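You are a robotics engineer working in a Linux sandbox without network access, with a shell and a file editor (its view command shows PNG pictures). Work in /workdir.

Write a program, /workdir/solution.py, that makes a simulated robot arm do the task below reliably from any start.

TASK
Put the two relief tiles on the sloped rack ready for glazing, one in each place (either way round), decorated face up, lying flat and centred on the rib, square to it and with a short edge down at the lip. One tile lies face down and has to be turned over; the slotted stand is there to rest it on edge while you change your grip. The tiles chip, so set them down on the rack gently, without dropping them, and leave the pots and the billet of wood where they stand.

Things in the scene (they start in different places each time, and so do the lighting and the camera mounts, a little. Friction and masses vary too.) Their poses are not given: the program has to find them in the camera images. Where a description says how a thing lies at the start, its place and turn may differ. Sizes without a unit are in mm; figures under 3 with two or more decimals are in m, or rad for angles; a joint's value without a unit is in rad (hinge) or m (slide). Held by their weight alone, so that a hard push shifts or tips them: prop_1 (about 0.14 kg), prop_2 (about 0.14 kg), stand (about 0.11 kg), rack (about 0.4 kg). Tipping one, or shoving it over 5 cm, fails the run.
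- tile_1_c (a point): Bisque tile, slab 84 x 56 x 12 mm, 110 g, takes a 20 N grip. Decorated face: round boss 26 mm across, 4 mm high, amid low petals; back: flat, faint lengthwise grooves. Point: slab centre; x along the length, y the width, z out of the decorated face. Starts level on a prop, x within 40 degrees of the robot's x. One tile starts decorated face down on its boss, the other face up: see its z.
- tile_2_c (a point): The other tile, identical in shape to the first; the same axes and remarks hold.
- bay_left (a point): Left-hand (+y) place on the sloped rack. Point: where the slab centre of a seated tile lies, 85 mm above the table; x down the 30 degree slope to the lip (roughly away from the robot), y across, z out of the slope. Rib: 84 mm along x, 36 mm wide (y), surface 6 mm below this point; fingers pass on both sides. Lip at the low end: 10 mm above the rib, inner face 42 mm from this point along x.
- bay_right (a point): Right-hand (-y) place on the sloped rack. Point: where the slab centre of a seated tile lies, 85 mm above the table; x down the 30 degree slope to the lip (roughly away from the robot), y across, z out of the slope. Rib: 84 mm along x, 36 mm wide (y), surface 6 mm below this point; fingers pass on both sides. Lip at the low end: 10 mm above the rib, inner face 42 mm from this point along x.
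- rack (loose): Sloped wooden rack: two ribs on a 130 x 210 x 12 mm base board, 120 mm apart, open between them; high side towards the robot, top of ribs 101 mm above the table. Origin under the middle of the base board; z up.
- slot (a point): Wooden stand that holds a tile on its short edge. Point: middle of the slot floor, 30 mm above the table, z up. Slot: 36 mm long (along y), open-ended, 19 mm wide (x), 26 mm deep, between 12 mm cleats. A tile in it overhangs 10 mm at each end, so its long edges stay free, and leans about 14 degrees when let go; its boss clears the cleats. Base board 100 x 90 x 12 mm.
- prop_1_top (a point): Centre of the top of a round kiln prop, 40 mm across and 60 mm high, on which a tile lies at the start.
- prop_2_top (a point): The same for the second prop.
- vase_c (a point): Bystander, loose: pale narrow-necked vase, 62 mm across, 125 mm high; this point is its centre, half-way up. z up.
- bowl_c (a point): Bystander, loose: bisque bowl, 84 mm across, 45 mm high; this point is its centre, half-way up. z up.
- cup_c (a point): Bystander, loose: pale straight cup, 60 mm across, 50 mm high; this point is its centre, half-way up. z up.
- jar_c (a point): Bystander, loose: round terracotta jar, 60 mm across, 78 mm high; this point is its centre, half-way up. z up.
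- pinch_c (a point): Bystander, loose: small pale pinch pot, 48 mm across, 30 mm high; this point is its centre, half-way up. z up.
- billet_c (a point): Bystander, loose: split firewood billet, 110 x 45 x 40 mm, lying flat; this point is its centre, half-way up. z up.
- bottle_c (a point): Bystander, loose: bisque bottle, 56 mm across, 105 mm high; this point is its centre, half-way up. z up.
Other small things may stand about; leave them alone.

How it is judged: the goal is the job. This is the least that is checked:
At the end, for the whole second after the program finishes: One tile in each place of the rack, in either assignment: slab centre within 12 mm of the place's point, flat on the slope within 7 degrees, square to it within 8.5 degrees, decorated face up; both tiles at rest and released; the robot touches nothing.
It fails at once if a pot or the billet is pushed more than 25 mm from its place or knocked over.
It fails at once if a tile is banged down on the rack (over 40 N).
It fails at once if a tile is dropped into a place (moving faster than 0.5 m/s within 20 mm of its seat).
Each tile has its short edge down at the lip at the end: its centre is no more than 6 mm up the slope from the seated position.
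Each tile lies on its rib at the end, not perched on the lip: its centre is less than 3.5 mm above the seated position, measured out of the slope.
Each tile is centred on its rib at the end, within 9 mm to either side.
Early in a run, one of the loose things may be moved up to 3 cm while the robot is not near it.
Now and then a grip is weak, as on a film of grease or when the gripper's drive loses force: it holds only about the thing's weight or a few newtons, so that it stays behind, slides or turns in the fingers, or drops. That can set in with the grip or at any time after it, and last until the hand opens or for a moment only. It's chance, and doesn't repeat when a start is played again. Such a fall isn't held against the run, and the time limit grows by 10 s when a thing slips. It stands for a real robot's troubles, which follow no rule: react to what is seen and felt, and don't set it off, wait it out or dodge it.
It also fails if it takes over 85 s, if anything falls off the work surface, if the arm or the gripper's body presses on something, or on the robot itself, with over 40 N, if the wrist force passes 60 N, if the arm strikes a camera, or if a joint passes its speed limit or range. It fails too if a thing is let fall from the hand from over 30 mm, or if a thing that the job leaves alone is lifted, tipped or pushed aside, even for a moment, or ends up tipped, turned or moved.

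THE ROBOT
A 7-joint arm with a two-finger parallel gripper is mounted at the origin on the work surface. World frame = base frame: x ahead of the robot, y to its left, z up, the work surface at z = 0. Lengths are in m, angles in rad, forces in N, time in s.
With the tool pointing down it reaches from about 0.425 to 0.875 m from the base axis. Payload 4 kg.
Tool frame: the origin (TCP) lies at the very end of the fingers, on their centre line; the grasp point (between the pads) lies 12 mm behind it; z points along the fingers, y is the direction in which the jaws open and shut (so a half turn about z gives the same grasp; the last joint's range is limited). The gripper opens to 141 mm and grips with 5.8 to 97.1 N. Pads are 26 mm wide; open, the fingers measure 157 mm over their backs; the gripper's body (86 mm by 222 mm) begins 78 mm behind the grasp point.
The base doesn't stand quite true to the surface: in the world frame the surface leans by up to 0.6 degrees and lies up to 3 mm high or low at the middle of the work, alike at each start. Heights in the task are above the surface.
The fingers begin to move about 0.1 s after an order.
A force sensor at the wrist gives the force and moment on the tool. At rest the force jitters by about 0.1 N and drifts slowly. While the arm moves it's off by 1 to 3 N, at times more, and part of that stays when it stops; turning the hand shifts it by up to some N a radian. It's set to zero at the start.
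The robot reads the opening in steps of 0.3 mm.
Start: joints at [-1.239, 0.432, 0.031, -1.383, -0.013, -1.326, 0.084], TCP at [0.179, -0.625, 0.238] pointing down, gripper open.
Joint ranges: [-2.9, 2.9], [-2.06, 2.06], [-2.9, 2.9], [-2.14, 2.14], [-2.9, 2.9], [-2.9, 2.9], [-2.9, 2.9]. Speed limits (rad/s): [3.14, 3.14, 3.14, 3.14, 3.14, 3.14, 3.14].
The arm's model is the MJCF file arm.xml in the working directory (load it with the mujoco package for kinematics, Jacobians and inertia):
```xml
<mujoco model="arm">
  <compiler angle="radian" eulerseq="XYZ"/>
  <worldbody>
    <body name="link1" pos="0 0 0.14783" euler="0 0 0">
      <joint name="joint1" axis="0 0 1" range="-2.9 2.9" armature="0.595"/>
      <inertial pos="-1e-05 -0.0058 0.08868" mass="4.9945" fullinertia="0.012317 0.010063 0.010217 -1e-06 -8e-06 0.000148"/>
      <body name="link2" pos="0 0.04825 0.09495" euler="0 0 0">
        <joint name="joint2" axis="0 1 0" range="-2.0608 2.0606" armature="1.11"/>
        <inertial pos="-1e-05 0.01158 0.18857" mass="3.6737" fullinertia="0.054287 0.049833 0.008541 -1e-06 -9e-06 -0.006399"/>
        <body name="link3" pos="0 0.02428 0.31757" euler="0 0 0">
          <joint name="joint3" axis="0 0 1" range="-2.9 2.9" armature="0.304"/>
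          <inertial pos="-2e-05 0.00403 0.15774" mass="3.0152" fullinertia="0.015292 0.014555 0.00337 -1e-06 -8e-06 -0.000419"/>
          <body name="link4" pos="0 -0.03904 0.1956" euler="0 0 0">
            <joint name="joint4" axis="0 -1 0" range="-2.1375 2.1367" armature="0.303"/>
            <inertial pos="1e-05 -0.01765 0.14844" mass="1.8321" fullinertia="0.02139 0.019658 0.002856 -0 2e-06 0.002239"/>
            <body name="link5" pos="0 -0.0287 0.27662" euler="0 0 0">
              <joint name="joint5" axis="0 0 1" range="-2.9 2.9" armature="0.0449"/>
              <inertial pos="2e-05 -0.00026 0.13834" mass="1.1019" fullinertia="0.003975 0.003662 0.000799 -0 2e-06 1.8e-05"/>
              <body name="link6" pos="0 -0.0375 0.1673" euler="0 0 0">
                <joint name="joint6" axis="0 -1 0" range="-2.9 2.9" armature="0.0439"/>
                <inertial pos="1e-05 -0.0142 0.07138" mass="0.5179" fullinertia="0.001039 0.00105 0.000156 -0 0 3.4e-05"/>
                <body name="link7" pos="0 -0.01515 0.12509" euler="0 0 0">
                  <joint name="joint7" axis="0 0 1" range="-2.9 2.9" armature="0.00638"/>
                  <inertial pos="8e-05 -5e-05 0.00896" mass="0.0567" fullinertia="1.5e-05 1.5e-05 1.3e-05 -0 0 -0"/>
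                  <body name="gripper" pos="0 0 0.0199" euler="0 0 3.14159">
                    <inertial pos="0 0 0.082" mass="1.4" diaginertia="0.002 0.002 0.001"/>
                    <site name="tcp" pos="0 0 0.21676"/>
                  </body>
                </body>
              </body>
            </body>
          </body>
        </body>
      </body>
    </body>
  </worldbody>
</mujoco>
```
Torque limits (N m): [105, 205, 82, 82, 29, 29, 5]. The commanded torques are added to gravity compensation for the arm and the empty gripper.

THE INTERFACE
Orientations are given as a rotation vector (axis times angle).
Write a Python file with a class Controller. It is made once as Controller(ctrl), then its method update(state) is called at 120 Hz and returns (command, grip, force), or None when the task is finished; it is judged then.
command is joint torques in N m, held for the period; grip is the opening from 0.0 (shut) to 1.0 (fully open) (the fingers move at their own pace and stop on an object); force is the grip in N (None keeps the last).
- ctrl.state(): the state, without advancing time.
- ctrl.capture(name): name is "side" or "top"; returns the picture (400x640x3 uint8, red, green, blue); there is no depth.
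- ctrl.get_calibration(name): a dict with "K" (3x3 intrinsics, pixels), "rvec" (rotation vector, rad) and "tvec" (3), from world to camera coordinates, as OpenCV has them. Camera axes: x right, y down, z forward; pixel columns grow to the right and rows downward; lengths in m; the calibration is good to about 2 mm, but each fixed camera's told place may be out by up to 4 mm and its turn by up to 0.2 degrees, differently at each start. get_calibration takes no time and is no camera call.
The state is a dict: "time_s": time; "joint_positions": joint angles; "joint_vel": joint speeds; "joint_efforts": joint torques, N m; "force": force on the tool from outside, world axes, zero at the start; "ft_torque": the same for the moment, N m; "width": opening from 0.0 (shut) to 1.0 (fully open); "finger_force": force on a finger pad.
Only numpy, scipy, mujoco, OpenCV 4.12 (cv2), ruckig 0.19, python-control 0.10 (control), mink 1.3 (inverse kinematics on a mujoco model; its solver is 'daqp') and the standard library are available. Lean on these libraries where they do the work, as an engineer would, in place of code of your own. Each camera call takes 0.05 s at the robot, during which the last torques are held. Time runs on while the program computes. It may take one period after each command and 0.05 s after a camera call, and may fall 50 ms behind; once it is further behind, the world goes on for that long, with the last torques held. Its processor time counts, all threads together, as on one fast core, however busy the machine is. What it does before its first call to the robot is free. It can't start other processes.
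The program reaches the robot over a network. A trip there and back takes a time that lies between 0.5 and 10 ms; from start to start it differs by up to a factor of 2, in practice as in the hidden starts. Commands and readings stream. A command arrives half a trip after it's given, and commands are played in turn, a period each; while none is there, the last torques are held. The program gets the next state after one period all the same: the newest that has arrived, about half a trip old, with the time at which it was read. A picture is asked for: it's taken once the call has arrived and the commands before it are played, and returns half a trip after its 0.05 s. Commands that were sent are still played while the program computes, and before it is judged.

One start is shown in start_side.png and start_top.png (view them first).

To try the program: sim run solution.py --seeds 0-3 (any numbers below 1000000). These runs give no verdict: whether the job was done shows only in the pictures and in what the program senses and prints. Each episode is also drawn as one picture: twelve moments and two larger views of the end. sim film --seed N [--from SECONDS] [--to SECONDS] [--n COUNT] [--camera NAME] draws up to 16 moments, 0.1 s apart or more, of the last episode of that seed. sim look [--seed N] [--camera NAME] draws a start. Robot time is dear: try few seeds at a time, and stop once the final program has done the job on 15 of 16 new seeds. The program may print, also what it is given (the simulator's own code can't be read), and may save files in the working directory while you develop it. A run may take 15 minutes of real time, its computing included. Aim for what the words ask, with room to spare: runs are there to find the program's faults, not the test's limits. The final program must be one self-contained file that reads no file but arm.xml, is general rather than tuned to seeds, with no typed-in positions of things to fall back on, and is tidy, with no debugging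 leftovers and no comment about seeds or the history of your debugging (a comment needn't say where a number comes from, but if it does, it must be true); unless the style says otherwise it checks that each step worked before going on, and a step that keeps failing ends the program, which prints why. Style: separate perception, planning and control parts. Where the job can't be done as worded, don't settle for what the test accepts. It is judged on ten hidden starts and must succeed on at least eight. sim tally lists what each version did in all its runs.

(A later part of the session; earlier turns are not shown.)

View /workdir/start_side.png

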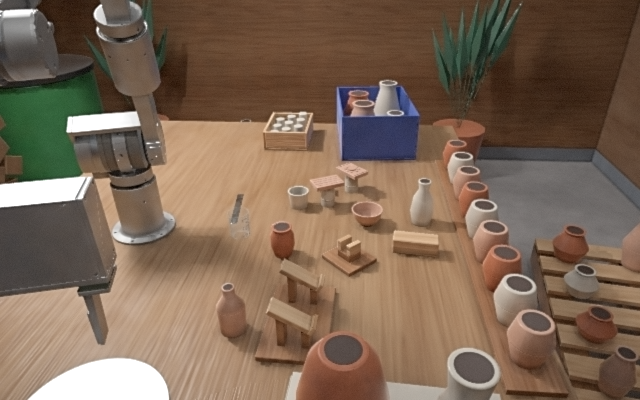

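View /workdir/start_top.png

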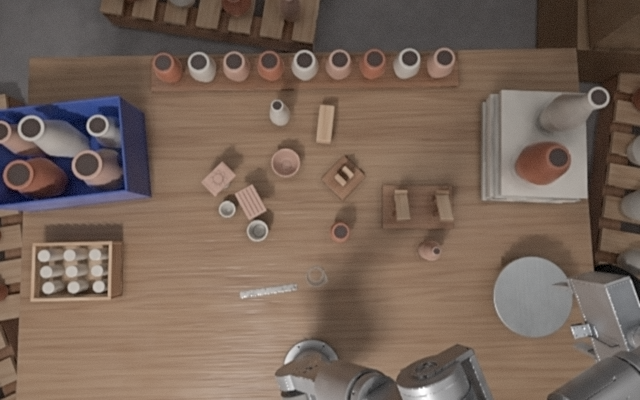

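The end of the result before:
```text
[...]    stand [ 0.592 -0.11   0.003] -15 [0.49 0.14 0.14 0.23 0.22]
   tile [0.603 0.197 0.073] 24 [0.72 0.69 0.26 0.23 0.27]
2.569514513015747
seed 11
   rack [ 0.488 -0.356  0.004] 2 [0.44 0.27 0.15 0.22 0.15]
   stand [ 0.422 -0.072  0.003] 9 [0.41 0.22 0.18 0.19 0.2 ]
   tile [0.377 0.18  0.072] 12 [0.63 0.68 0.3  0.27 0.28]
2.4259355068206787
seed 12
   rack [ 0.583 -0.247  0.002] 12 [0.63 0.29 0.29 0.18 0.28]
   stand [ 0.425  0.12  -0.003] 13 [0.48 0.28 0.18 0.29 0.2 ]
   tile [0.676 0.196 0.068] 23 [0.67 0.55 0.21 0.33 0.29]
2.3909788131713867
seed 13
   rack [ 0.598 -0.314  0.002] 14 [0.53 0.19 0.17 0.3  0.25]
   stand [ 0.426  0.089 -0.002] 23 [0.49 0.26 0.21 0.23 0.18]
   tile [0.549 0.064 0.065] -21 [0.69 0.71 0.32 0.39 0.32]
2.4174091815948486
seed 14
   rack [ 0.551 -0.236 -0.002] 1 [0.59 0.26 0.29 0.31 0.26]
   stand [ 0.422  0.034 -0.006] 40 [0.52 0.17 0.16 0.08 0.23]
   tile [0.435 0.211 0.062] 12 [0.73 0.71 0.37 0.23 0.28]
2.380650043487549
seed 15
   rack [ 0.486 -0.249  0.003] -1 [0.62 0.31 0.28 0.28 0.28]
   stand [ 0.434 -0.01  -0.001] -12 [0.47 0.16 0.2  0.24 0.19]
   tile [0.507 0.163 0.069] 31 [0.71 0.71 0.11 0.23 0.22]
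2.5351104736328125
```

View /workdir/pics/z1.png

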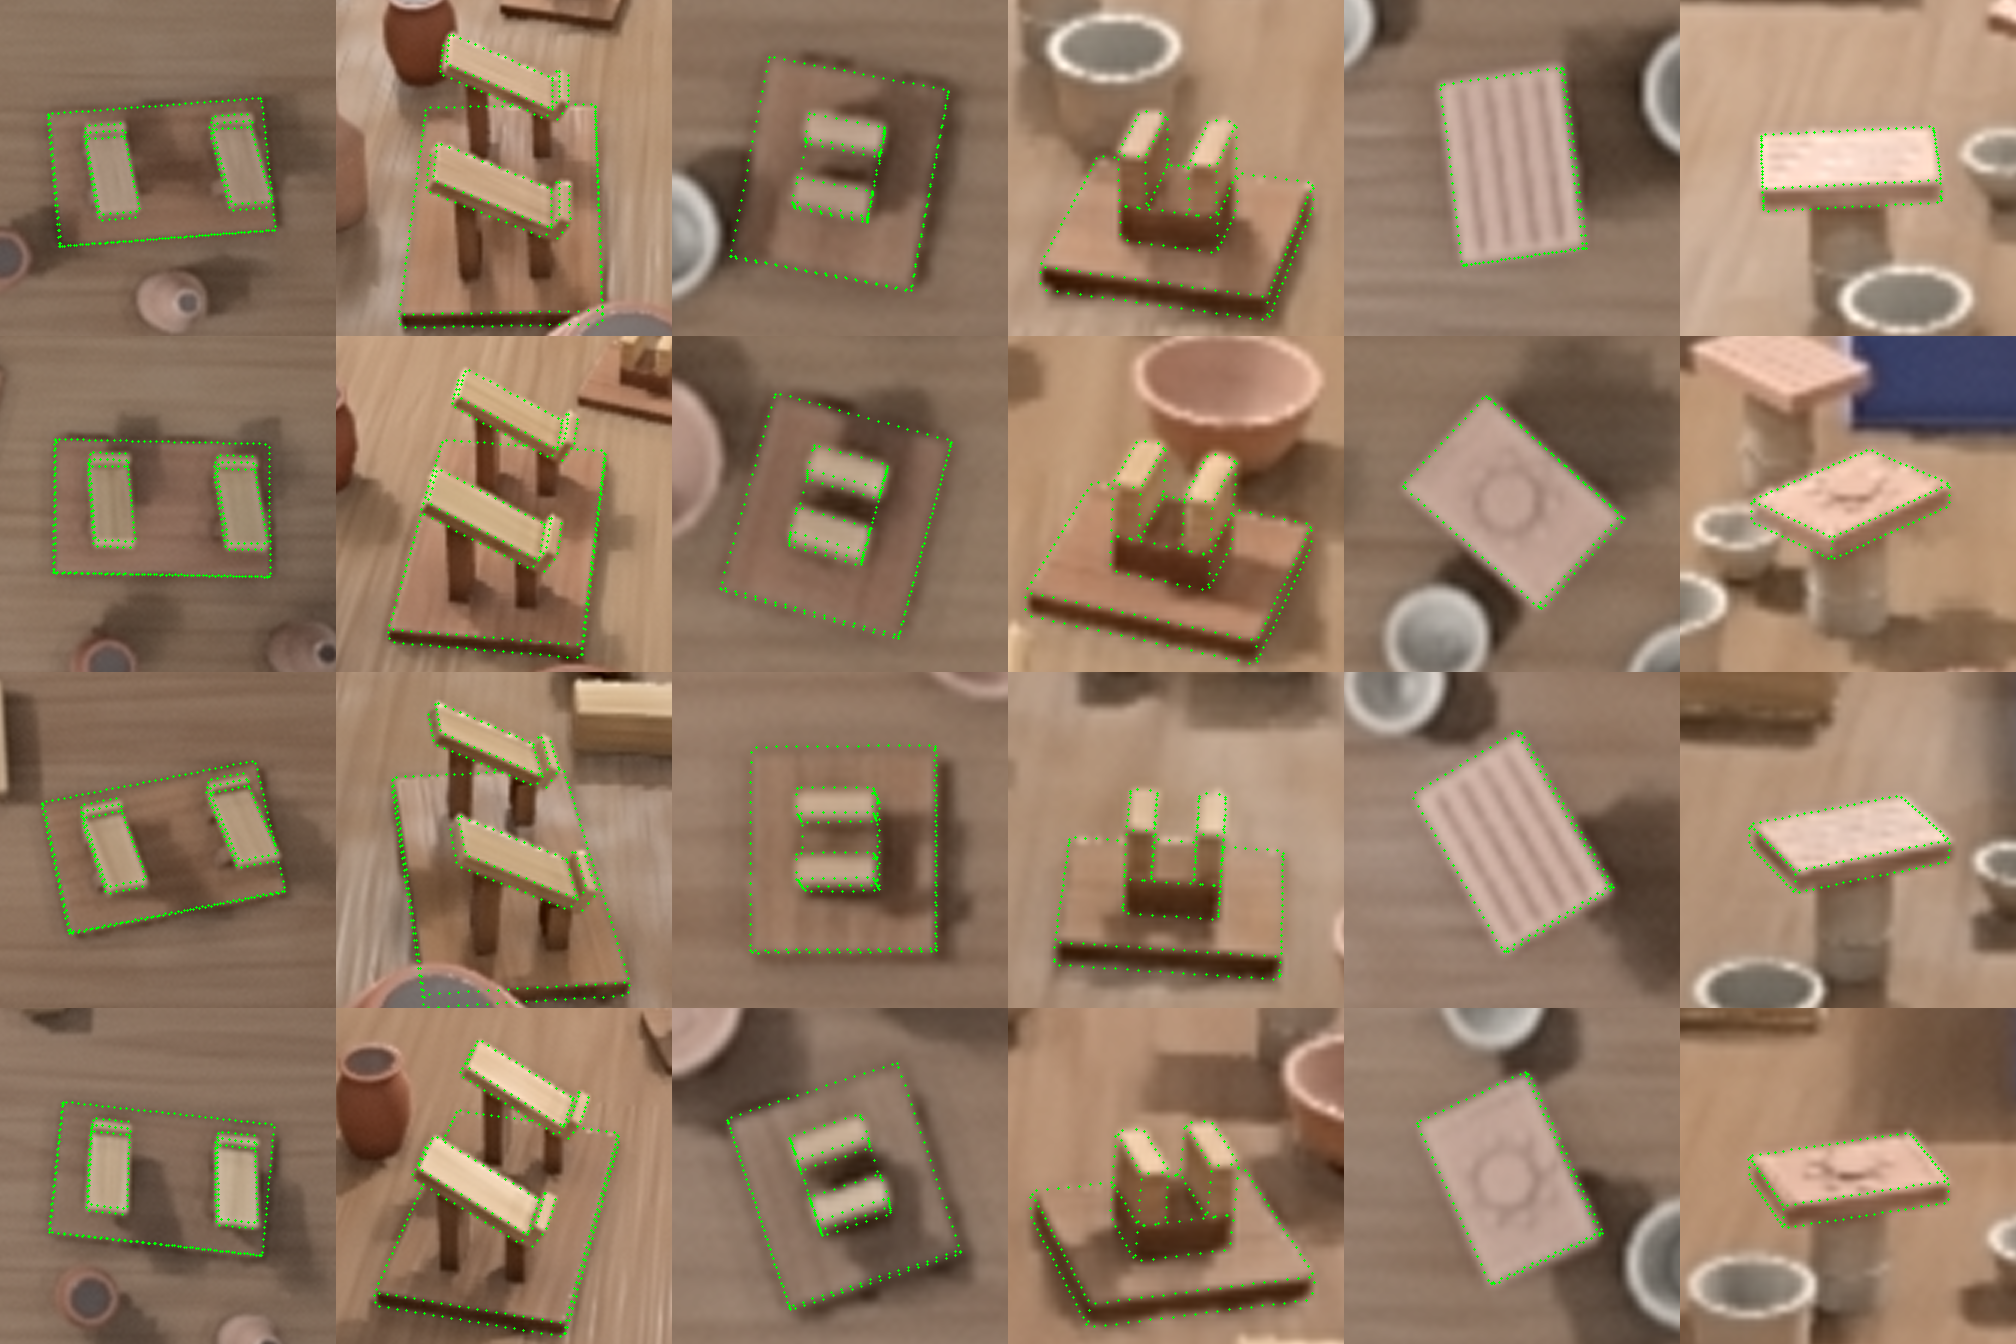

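```bash
cd /workdir; cat > dev/d2.py <<'E'
from common import *
from scipy.optimize import minimize
m=mujoco.MjModel.from_xml_path('arm.xml'); d=mujoco.MjData(m)
def fk(q):
    d.qpos[:]=q; mujoco.mj_kinematics(m,d); T=np.eye(4);T[:3,3]=d.site_xpos[0];T[:3,:3]=d.site_xmat[0].reshape(3,3)
    B=[]
    for i in range(m.nbody):
        b=np.eye(4);b[:3,3]=d.xpos[i];b[:3,:3]=d.xmat[i].reshape(3,3);B.append(b)
    return T,B
LINKS={2:[box((-55,55),(-35,85),(0,320))],3:[box((-50,50),(-50,50),(0,140)),box((-60,60),(-45,100),(135,255))],4:[box((-45,45),(-50,0),(-45,170)),box((-40,40),(-70,12),(160,280))],5:[box((-36,36),(-36,36),(0,30)),box((-32,32),(-18,18),(30,135)),box((-38,38),(-40,60),(130,205))],6:[box((-34,34),(-40,0),(-34,40)),box((-28,28),(-43,13),(35,160))]}
runs=[]
for fn in sorted(glob.glob('data/t2_*')):
    sh=[]
    for p in pickle.load(open(fn,'rb'))[1]:
        T,B=fk(p['state']['joint_positions']);bx=sum([placed(v,B[k]) for k,v in LINKS.items()],[])
        sh.append((load(p,bx),T,p['state']['width']*.141))
    runs.append(sh)
def hand(x,o):
    i=o/MM/2
    return BoxShape([box((x[0],x[1]),(-x[2],x[2]),(x[3],x[4]))]+[box((-x[5],x[5]),(s*i,s*(i+x[6])),(-80,x[7])) for s in(1,-1)],5*MM)
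x=np.array([-28,28,111,-200,-90,13,8,0.])
def cal(x,pr=False):
  for sh in runs:
    for c in(0,1):
        cam=sh[0][0][c].camera
        if not hasattr(cam,'p0'): cam.p0=cam.pose.copy()
        cam.pose=cam.p0.copy()
        for vs,_,_ in sh: vs[c].camera=cam
        for blur in(3,1):
            cam.pose=inverse(align([(vs[c],vs[c].visible(hand(x,o).edges(T,cam.eye),[])) for vs,T,o in sh],cam.pose,doubt(2.5,2.5,2.5,.12,.12,.12),blur))@cam.pose
        if pr: D=inverse(cam.p0)@cam.pose;print(c,D[:3,3]/MM,rotation_vector(D)/DEG)
def sc(x):
    S=[]
    for sh in runs:
      for vs,T,o in sh:
        H=hand(x,o)
        for v in vs:
            e=v.visible(H.edges(T,v.camera.eye),[]);f,s=v.nearby_edges(e,np.arange(-2,2.1,.5));S.append((s*np.exp(-2*f*f)).sum(1))
    return np.concatenate(S).mean()
for it in range(3):
    cal(x,True)
    for j in range(8):
        ds=np.arange(-4,5)*(2,.7,.4)[it];s=[sc(x+np.eye(8)[j]*k) for k in ds];x[j]+=ds[np.argmax(s)]
    print(x,sc(x))
cal(x,True)
ims=[]
for sh in runs:
    for vs,T,o in sh:
        f=fit(hand(x,o),T,vs,spread=doubt(5,5,5,.01,.01,.01));print((f.pose-T)[:3,3]/MM,f.score,[ (v.camera.project(fit(hand(x,o),T,[v],spread=doubt(5,5,5,.01,.01,.01)).pose[:3,3])-v.camera.project(T[:3,3])).round(1) for v in vs])
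for vs,T,o in runs[0][:1]+runs[0][2:]:
    ims+=[crop(v,[(hand(x,o),T)],apply(T,np.array([0,0,-.1])),80,3) for v in vs]
cv2.imwrite('pics/z1.png',grid(ims,4))
ims=[]
for vs,T,o in runs[0][1::2]:
  for v in vs:
    im=v.im[:,:,::-1].astype(np.uint8).copy()
    for p in v.camera.project(BoxShape(v.robot_boxes,.006).edges(np.eye(4),v.camera.eye).points): cv2.circle(im,tuple(p.astype(int).tolist()),0,(0,255,0))
    ims.append(im)
cv2.imwrite('pics/z2.png',grid(ims,2))
E
OMP_NUM_THREADS=1 python dev/d2.py
```

View /workdir/pics/z1.png

View /workdir/pics/z2.png

```text
0 [ 1.838 -5.583 16.273] [-0.229  0.029 -0.348]
1 [-3.029 -3.954 -5.149] [-0.272 -0.045 -0.049]
0 [-1.833 -3.365 14.606] [-0.077  0.209 -0.639]
1 [-2.938  1.06  -6.317] [ 0.082 -0.011  0.028]
[ -28.   26.  111. -202.  -94.   15.   10.    0.] 0.36380593001011013
0 [ 2.4   -6.275 16.713] [-0.182 -0.011 -0.407]
1 [-4.215 -0.207 -7.128] [-0.095 -0.04  -0.005]
0 [-0.004 -3.706 14.109] [-0.03   0.041 -0.455]
1 [-3.239 -0.422 -6.322] [ 0.044  0.022 -0.09 ]
[ -27.3   26.   111.  -202.   -93.3   12.2   11.4   -1.4] 0.3901440840480354
0 [ 1.196 -6.909 15.383] [-0.234  0.055 -0.467]
1 [-3.248  0.293 -6.046] [-0.042 -0.091  0.081]
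0 [-1.41  -3.971 13.327] [-0.112  0.125 -0.569]
1 [ 2.206 -6.071  3.981] [-0.3   -0.198  0.07 ]
[ -26.9   26.   110.6 -202.4  -93.3   12.2   11.     0.2] 0.37715522358472314
0 [ 0.977 -6.512 14.612] [-0.22   0.065 -0.538]
1 [-2.616  1.087 -3.541] [ 0.019 -0.113  0.11 ]
0 [-1.484 -4.099 13.292] [-0.107  0.106 -0.558]
1 [ 2.028 -4.08   6.635] [-0.167 -0.175  0.082]
[ 0.067  1.264 -0.901] 0.30351269501734396 [array([-0.7, -0.2]), array([-0. ,  0.1])]
[-0.225 -0.321 -1.836] 0.4476594967417085 [array([ 0.1, -2.2]), array([-0.2,  0.7])]
[0.317 0.26  0.058] 0.4545605254652727 [array([-0.2, -1. ]), array([-0. ,  0.2])]
[-0.019  0.304 -0.557] 0.47661467565095444 [array([-0.2, -1. ]), array([-0.2,  0.3])]
[ 1.618 -2.261  1.698] 0.4231229387899742 [array([ 1. , -0.6]), array([ 0.7, -0.4])]
[-1.568 -0.328  2.625] 0.5252386188340797 [array([0. , 0.5]), array([-0.2, -0.8])]
[0.635 0.426 1.058] 0.3891048358186967 [array([-0.1, -0.6]), array([ 0.3, -0.5])]
[ 0.164  0.742 -0.501] 0.30143321443474685 [array([-0.2, -0.1]), array([0.7, 0. ])]
[ 0.145 -0.39   5.077] 0.5037414461383796 [array([ 0.2, -1.4]), array([ 0.1, -2.1])]
[ 0.584 -0.034  2.344] 0.5440174607435234 [array([-0.3, -0.1]), array([ 0.2, -1. ])]
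[ 0.124 -0.249  2.213] 0.5903007331668139 [array([-0.2,  0. ]), array([-0. , -0.7])]
[ 0.318 -0.616 -4.382] 0.3548416641087373 [array([ 0.4, -0.5]), array([-0.2,  1.8])]
[-6.404 -0.349  5.58 ] 0.5942779374582923 [array([0. , 2.4]), array([-0.3,  0.2])]
[ 0.271  0.157 -1.629] 0.37319523630475504 [array([-0. ,  0.5]), array([ 2.4, -0.9])]
```

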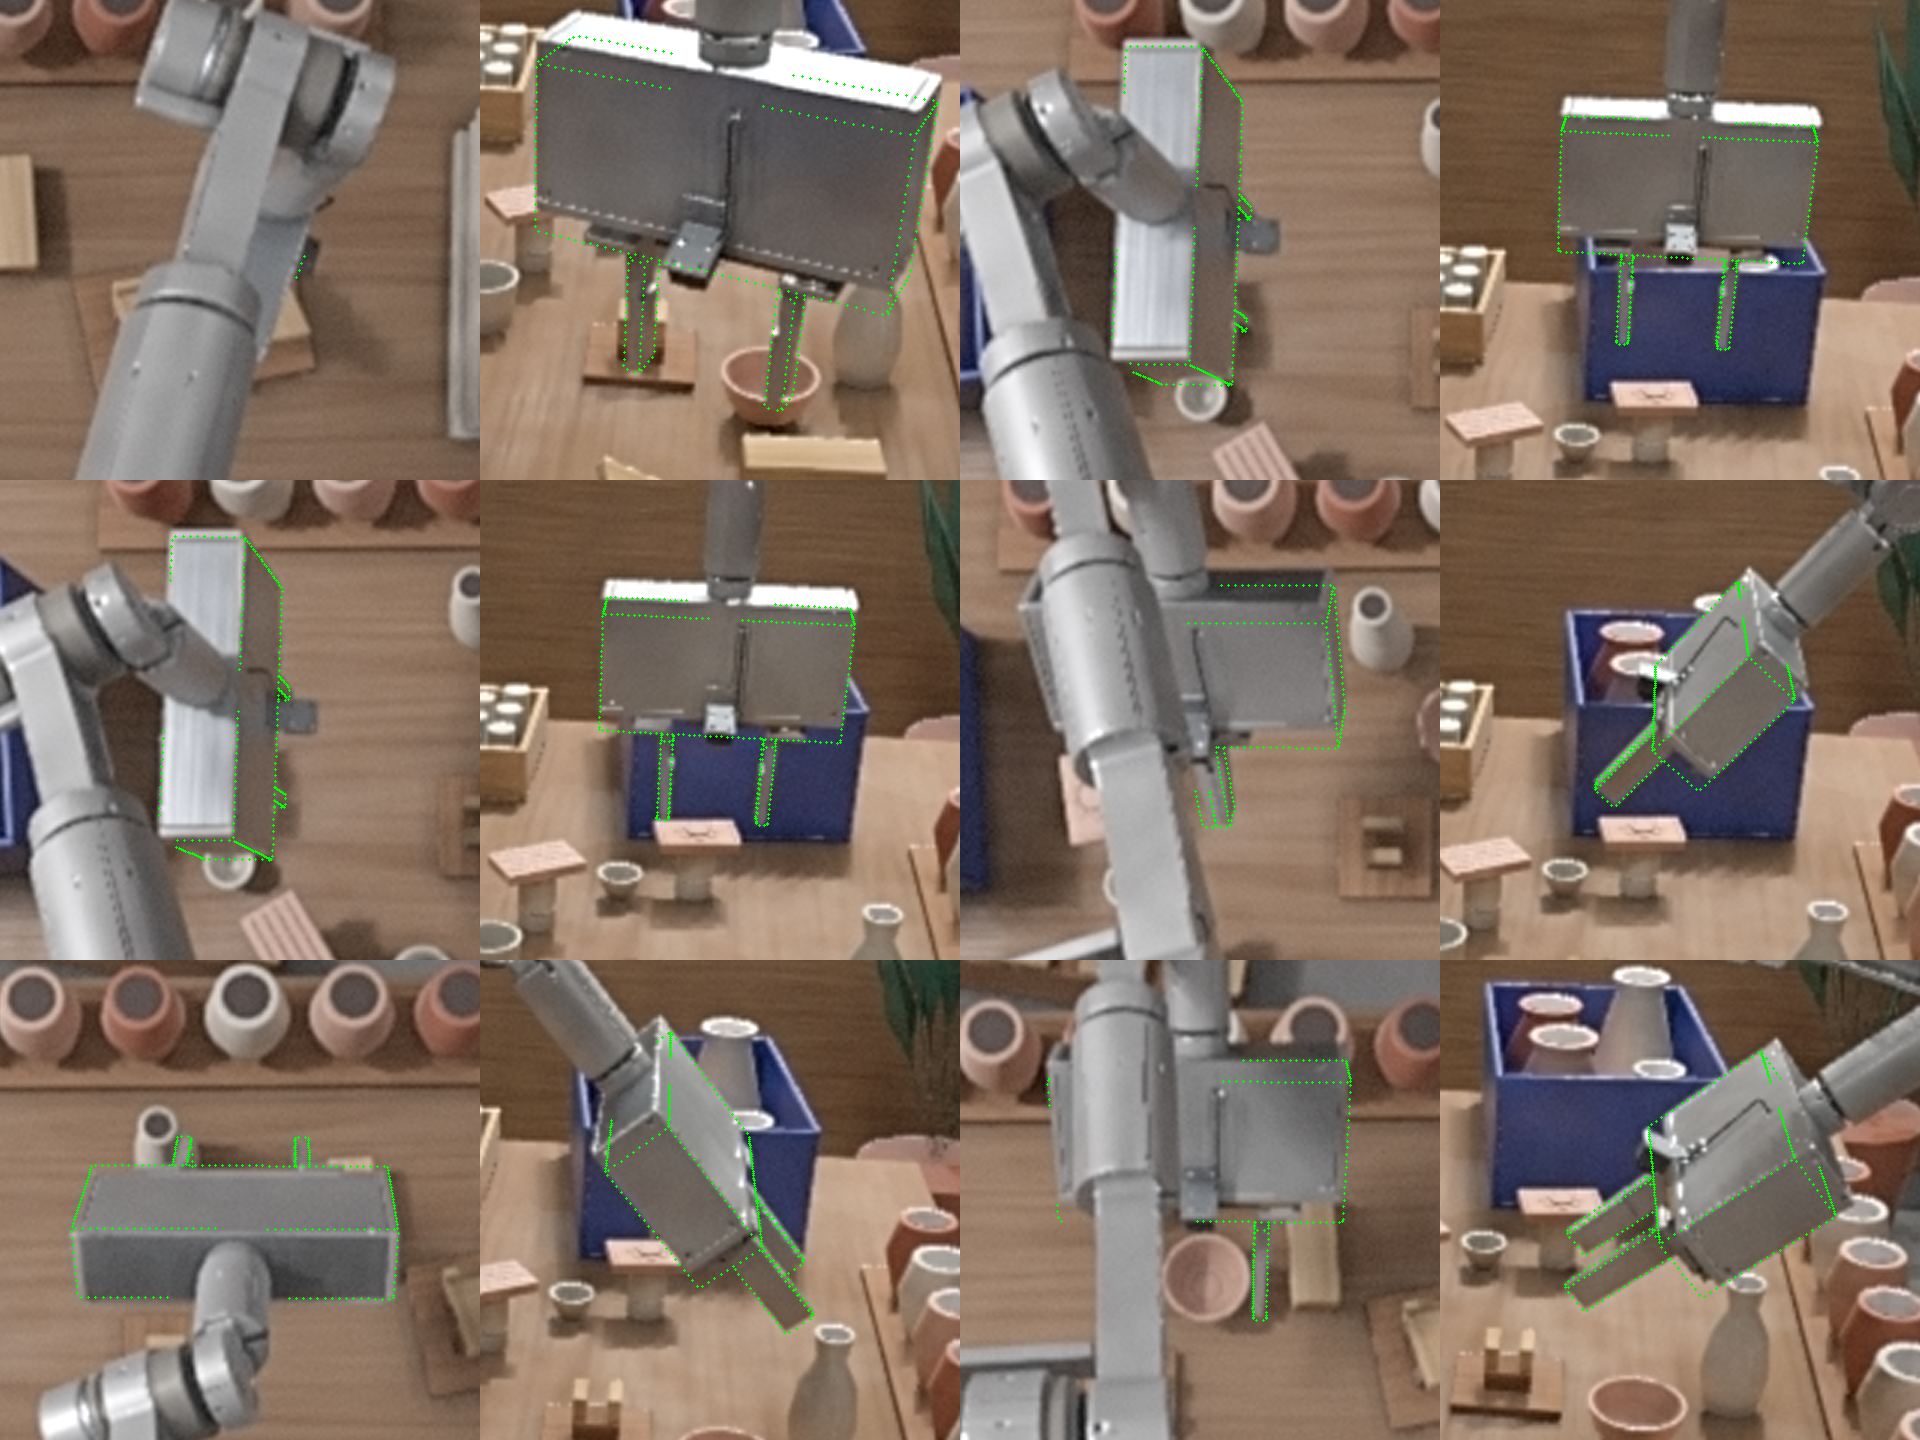

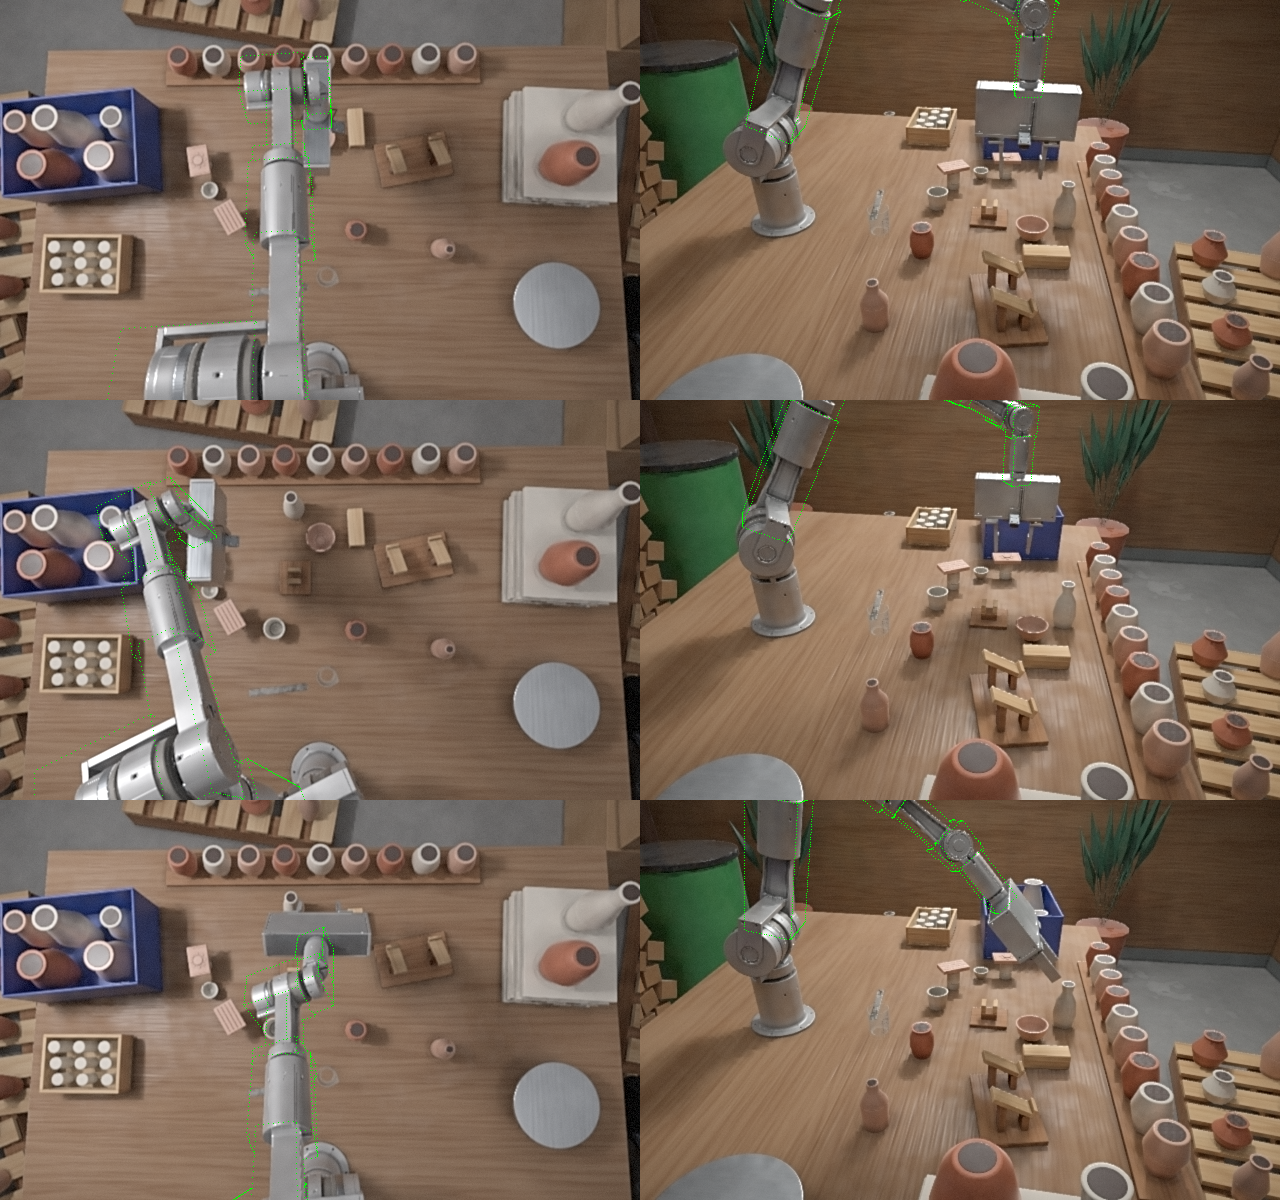

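```bash
cd /workdir; python - <<'E'
s=open('dev/d2.py').read()
s=s.replace("x=np.array([-28,28,111,-200,-90,13,8,0.])","x=np.array([-27,27,111,-212,-100,13,8,0.,12])").replace("range(8)","range(9)")
s=s.replace("    return BoxShape([box((x[0]","    H=BoxShape([box((x[0]").replace("(-80,x[7])) for s in(1,-1)],5*MM)","""(-88,x[7])) for s in(1,-1)],5*MM)
    P=H.points;k=(P[:,2]>-.0885)&(abs(P[:,1])>(i+x[6]-.01)*MM);P[k,1]+=np.sign(P[k,1])*(x[8]-x[6])*MM*P[k,2]/-.088
    k=(P[:,2]>-.08)|(P[:,2]<-.09);H.points=P[k];H.tangents=H.tangents[k];H.boxes=H.boxes+[HAND_CAMERA,box((-22,22),(-90,90),(-97,-88))]
    return H""").replace("(2,.7,.4)","(1,.5,.3)")
open('dev/d2.py','w').write(s)
E
OMP_NUM_THREADS=1 python dev/d2.py
```

View /workdir/pics/z1.png

```text
0 [-0.603 -0.831  6.95 ] [-0.142  0.086 -0.167]
1 [ 0.245  5.186 10.721] [ 0.168 -0.167 -0.028]
0 [-3.09   1.155  7.651] [ 0.04   0.096 -0.045]
1 [0.475 5.124 8.596] [ 0.32  -0.087 -0.087]
Traceback (most recent call last):
  File "/workdir/dev/d2.py", line 46, in <module>
    ds=np.arange(-4,5)*(1,.5,.3)[it];s=[sc(x+np.eye(8)[j]*k) for k in ds];x[j]+=ds[np.argmax(s)]
                                           ~^~~~~~~~~~~~~~~
ValueError: operands could not be broadcast together with shapes (9,) (8,)
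```

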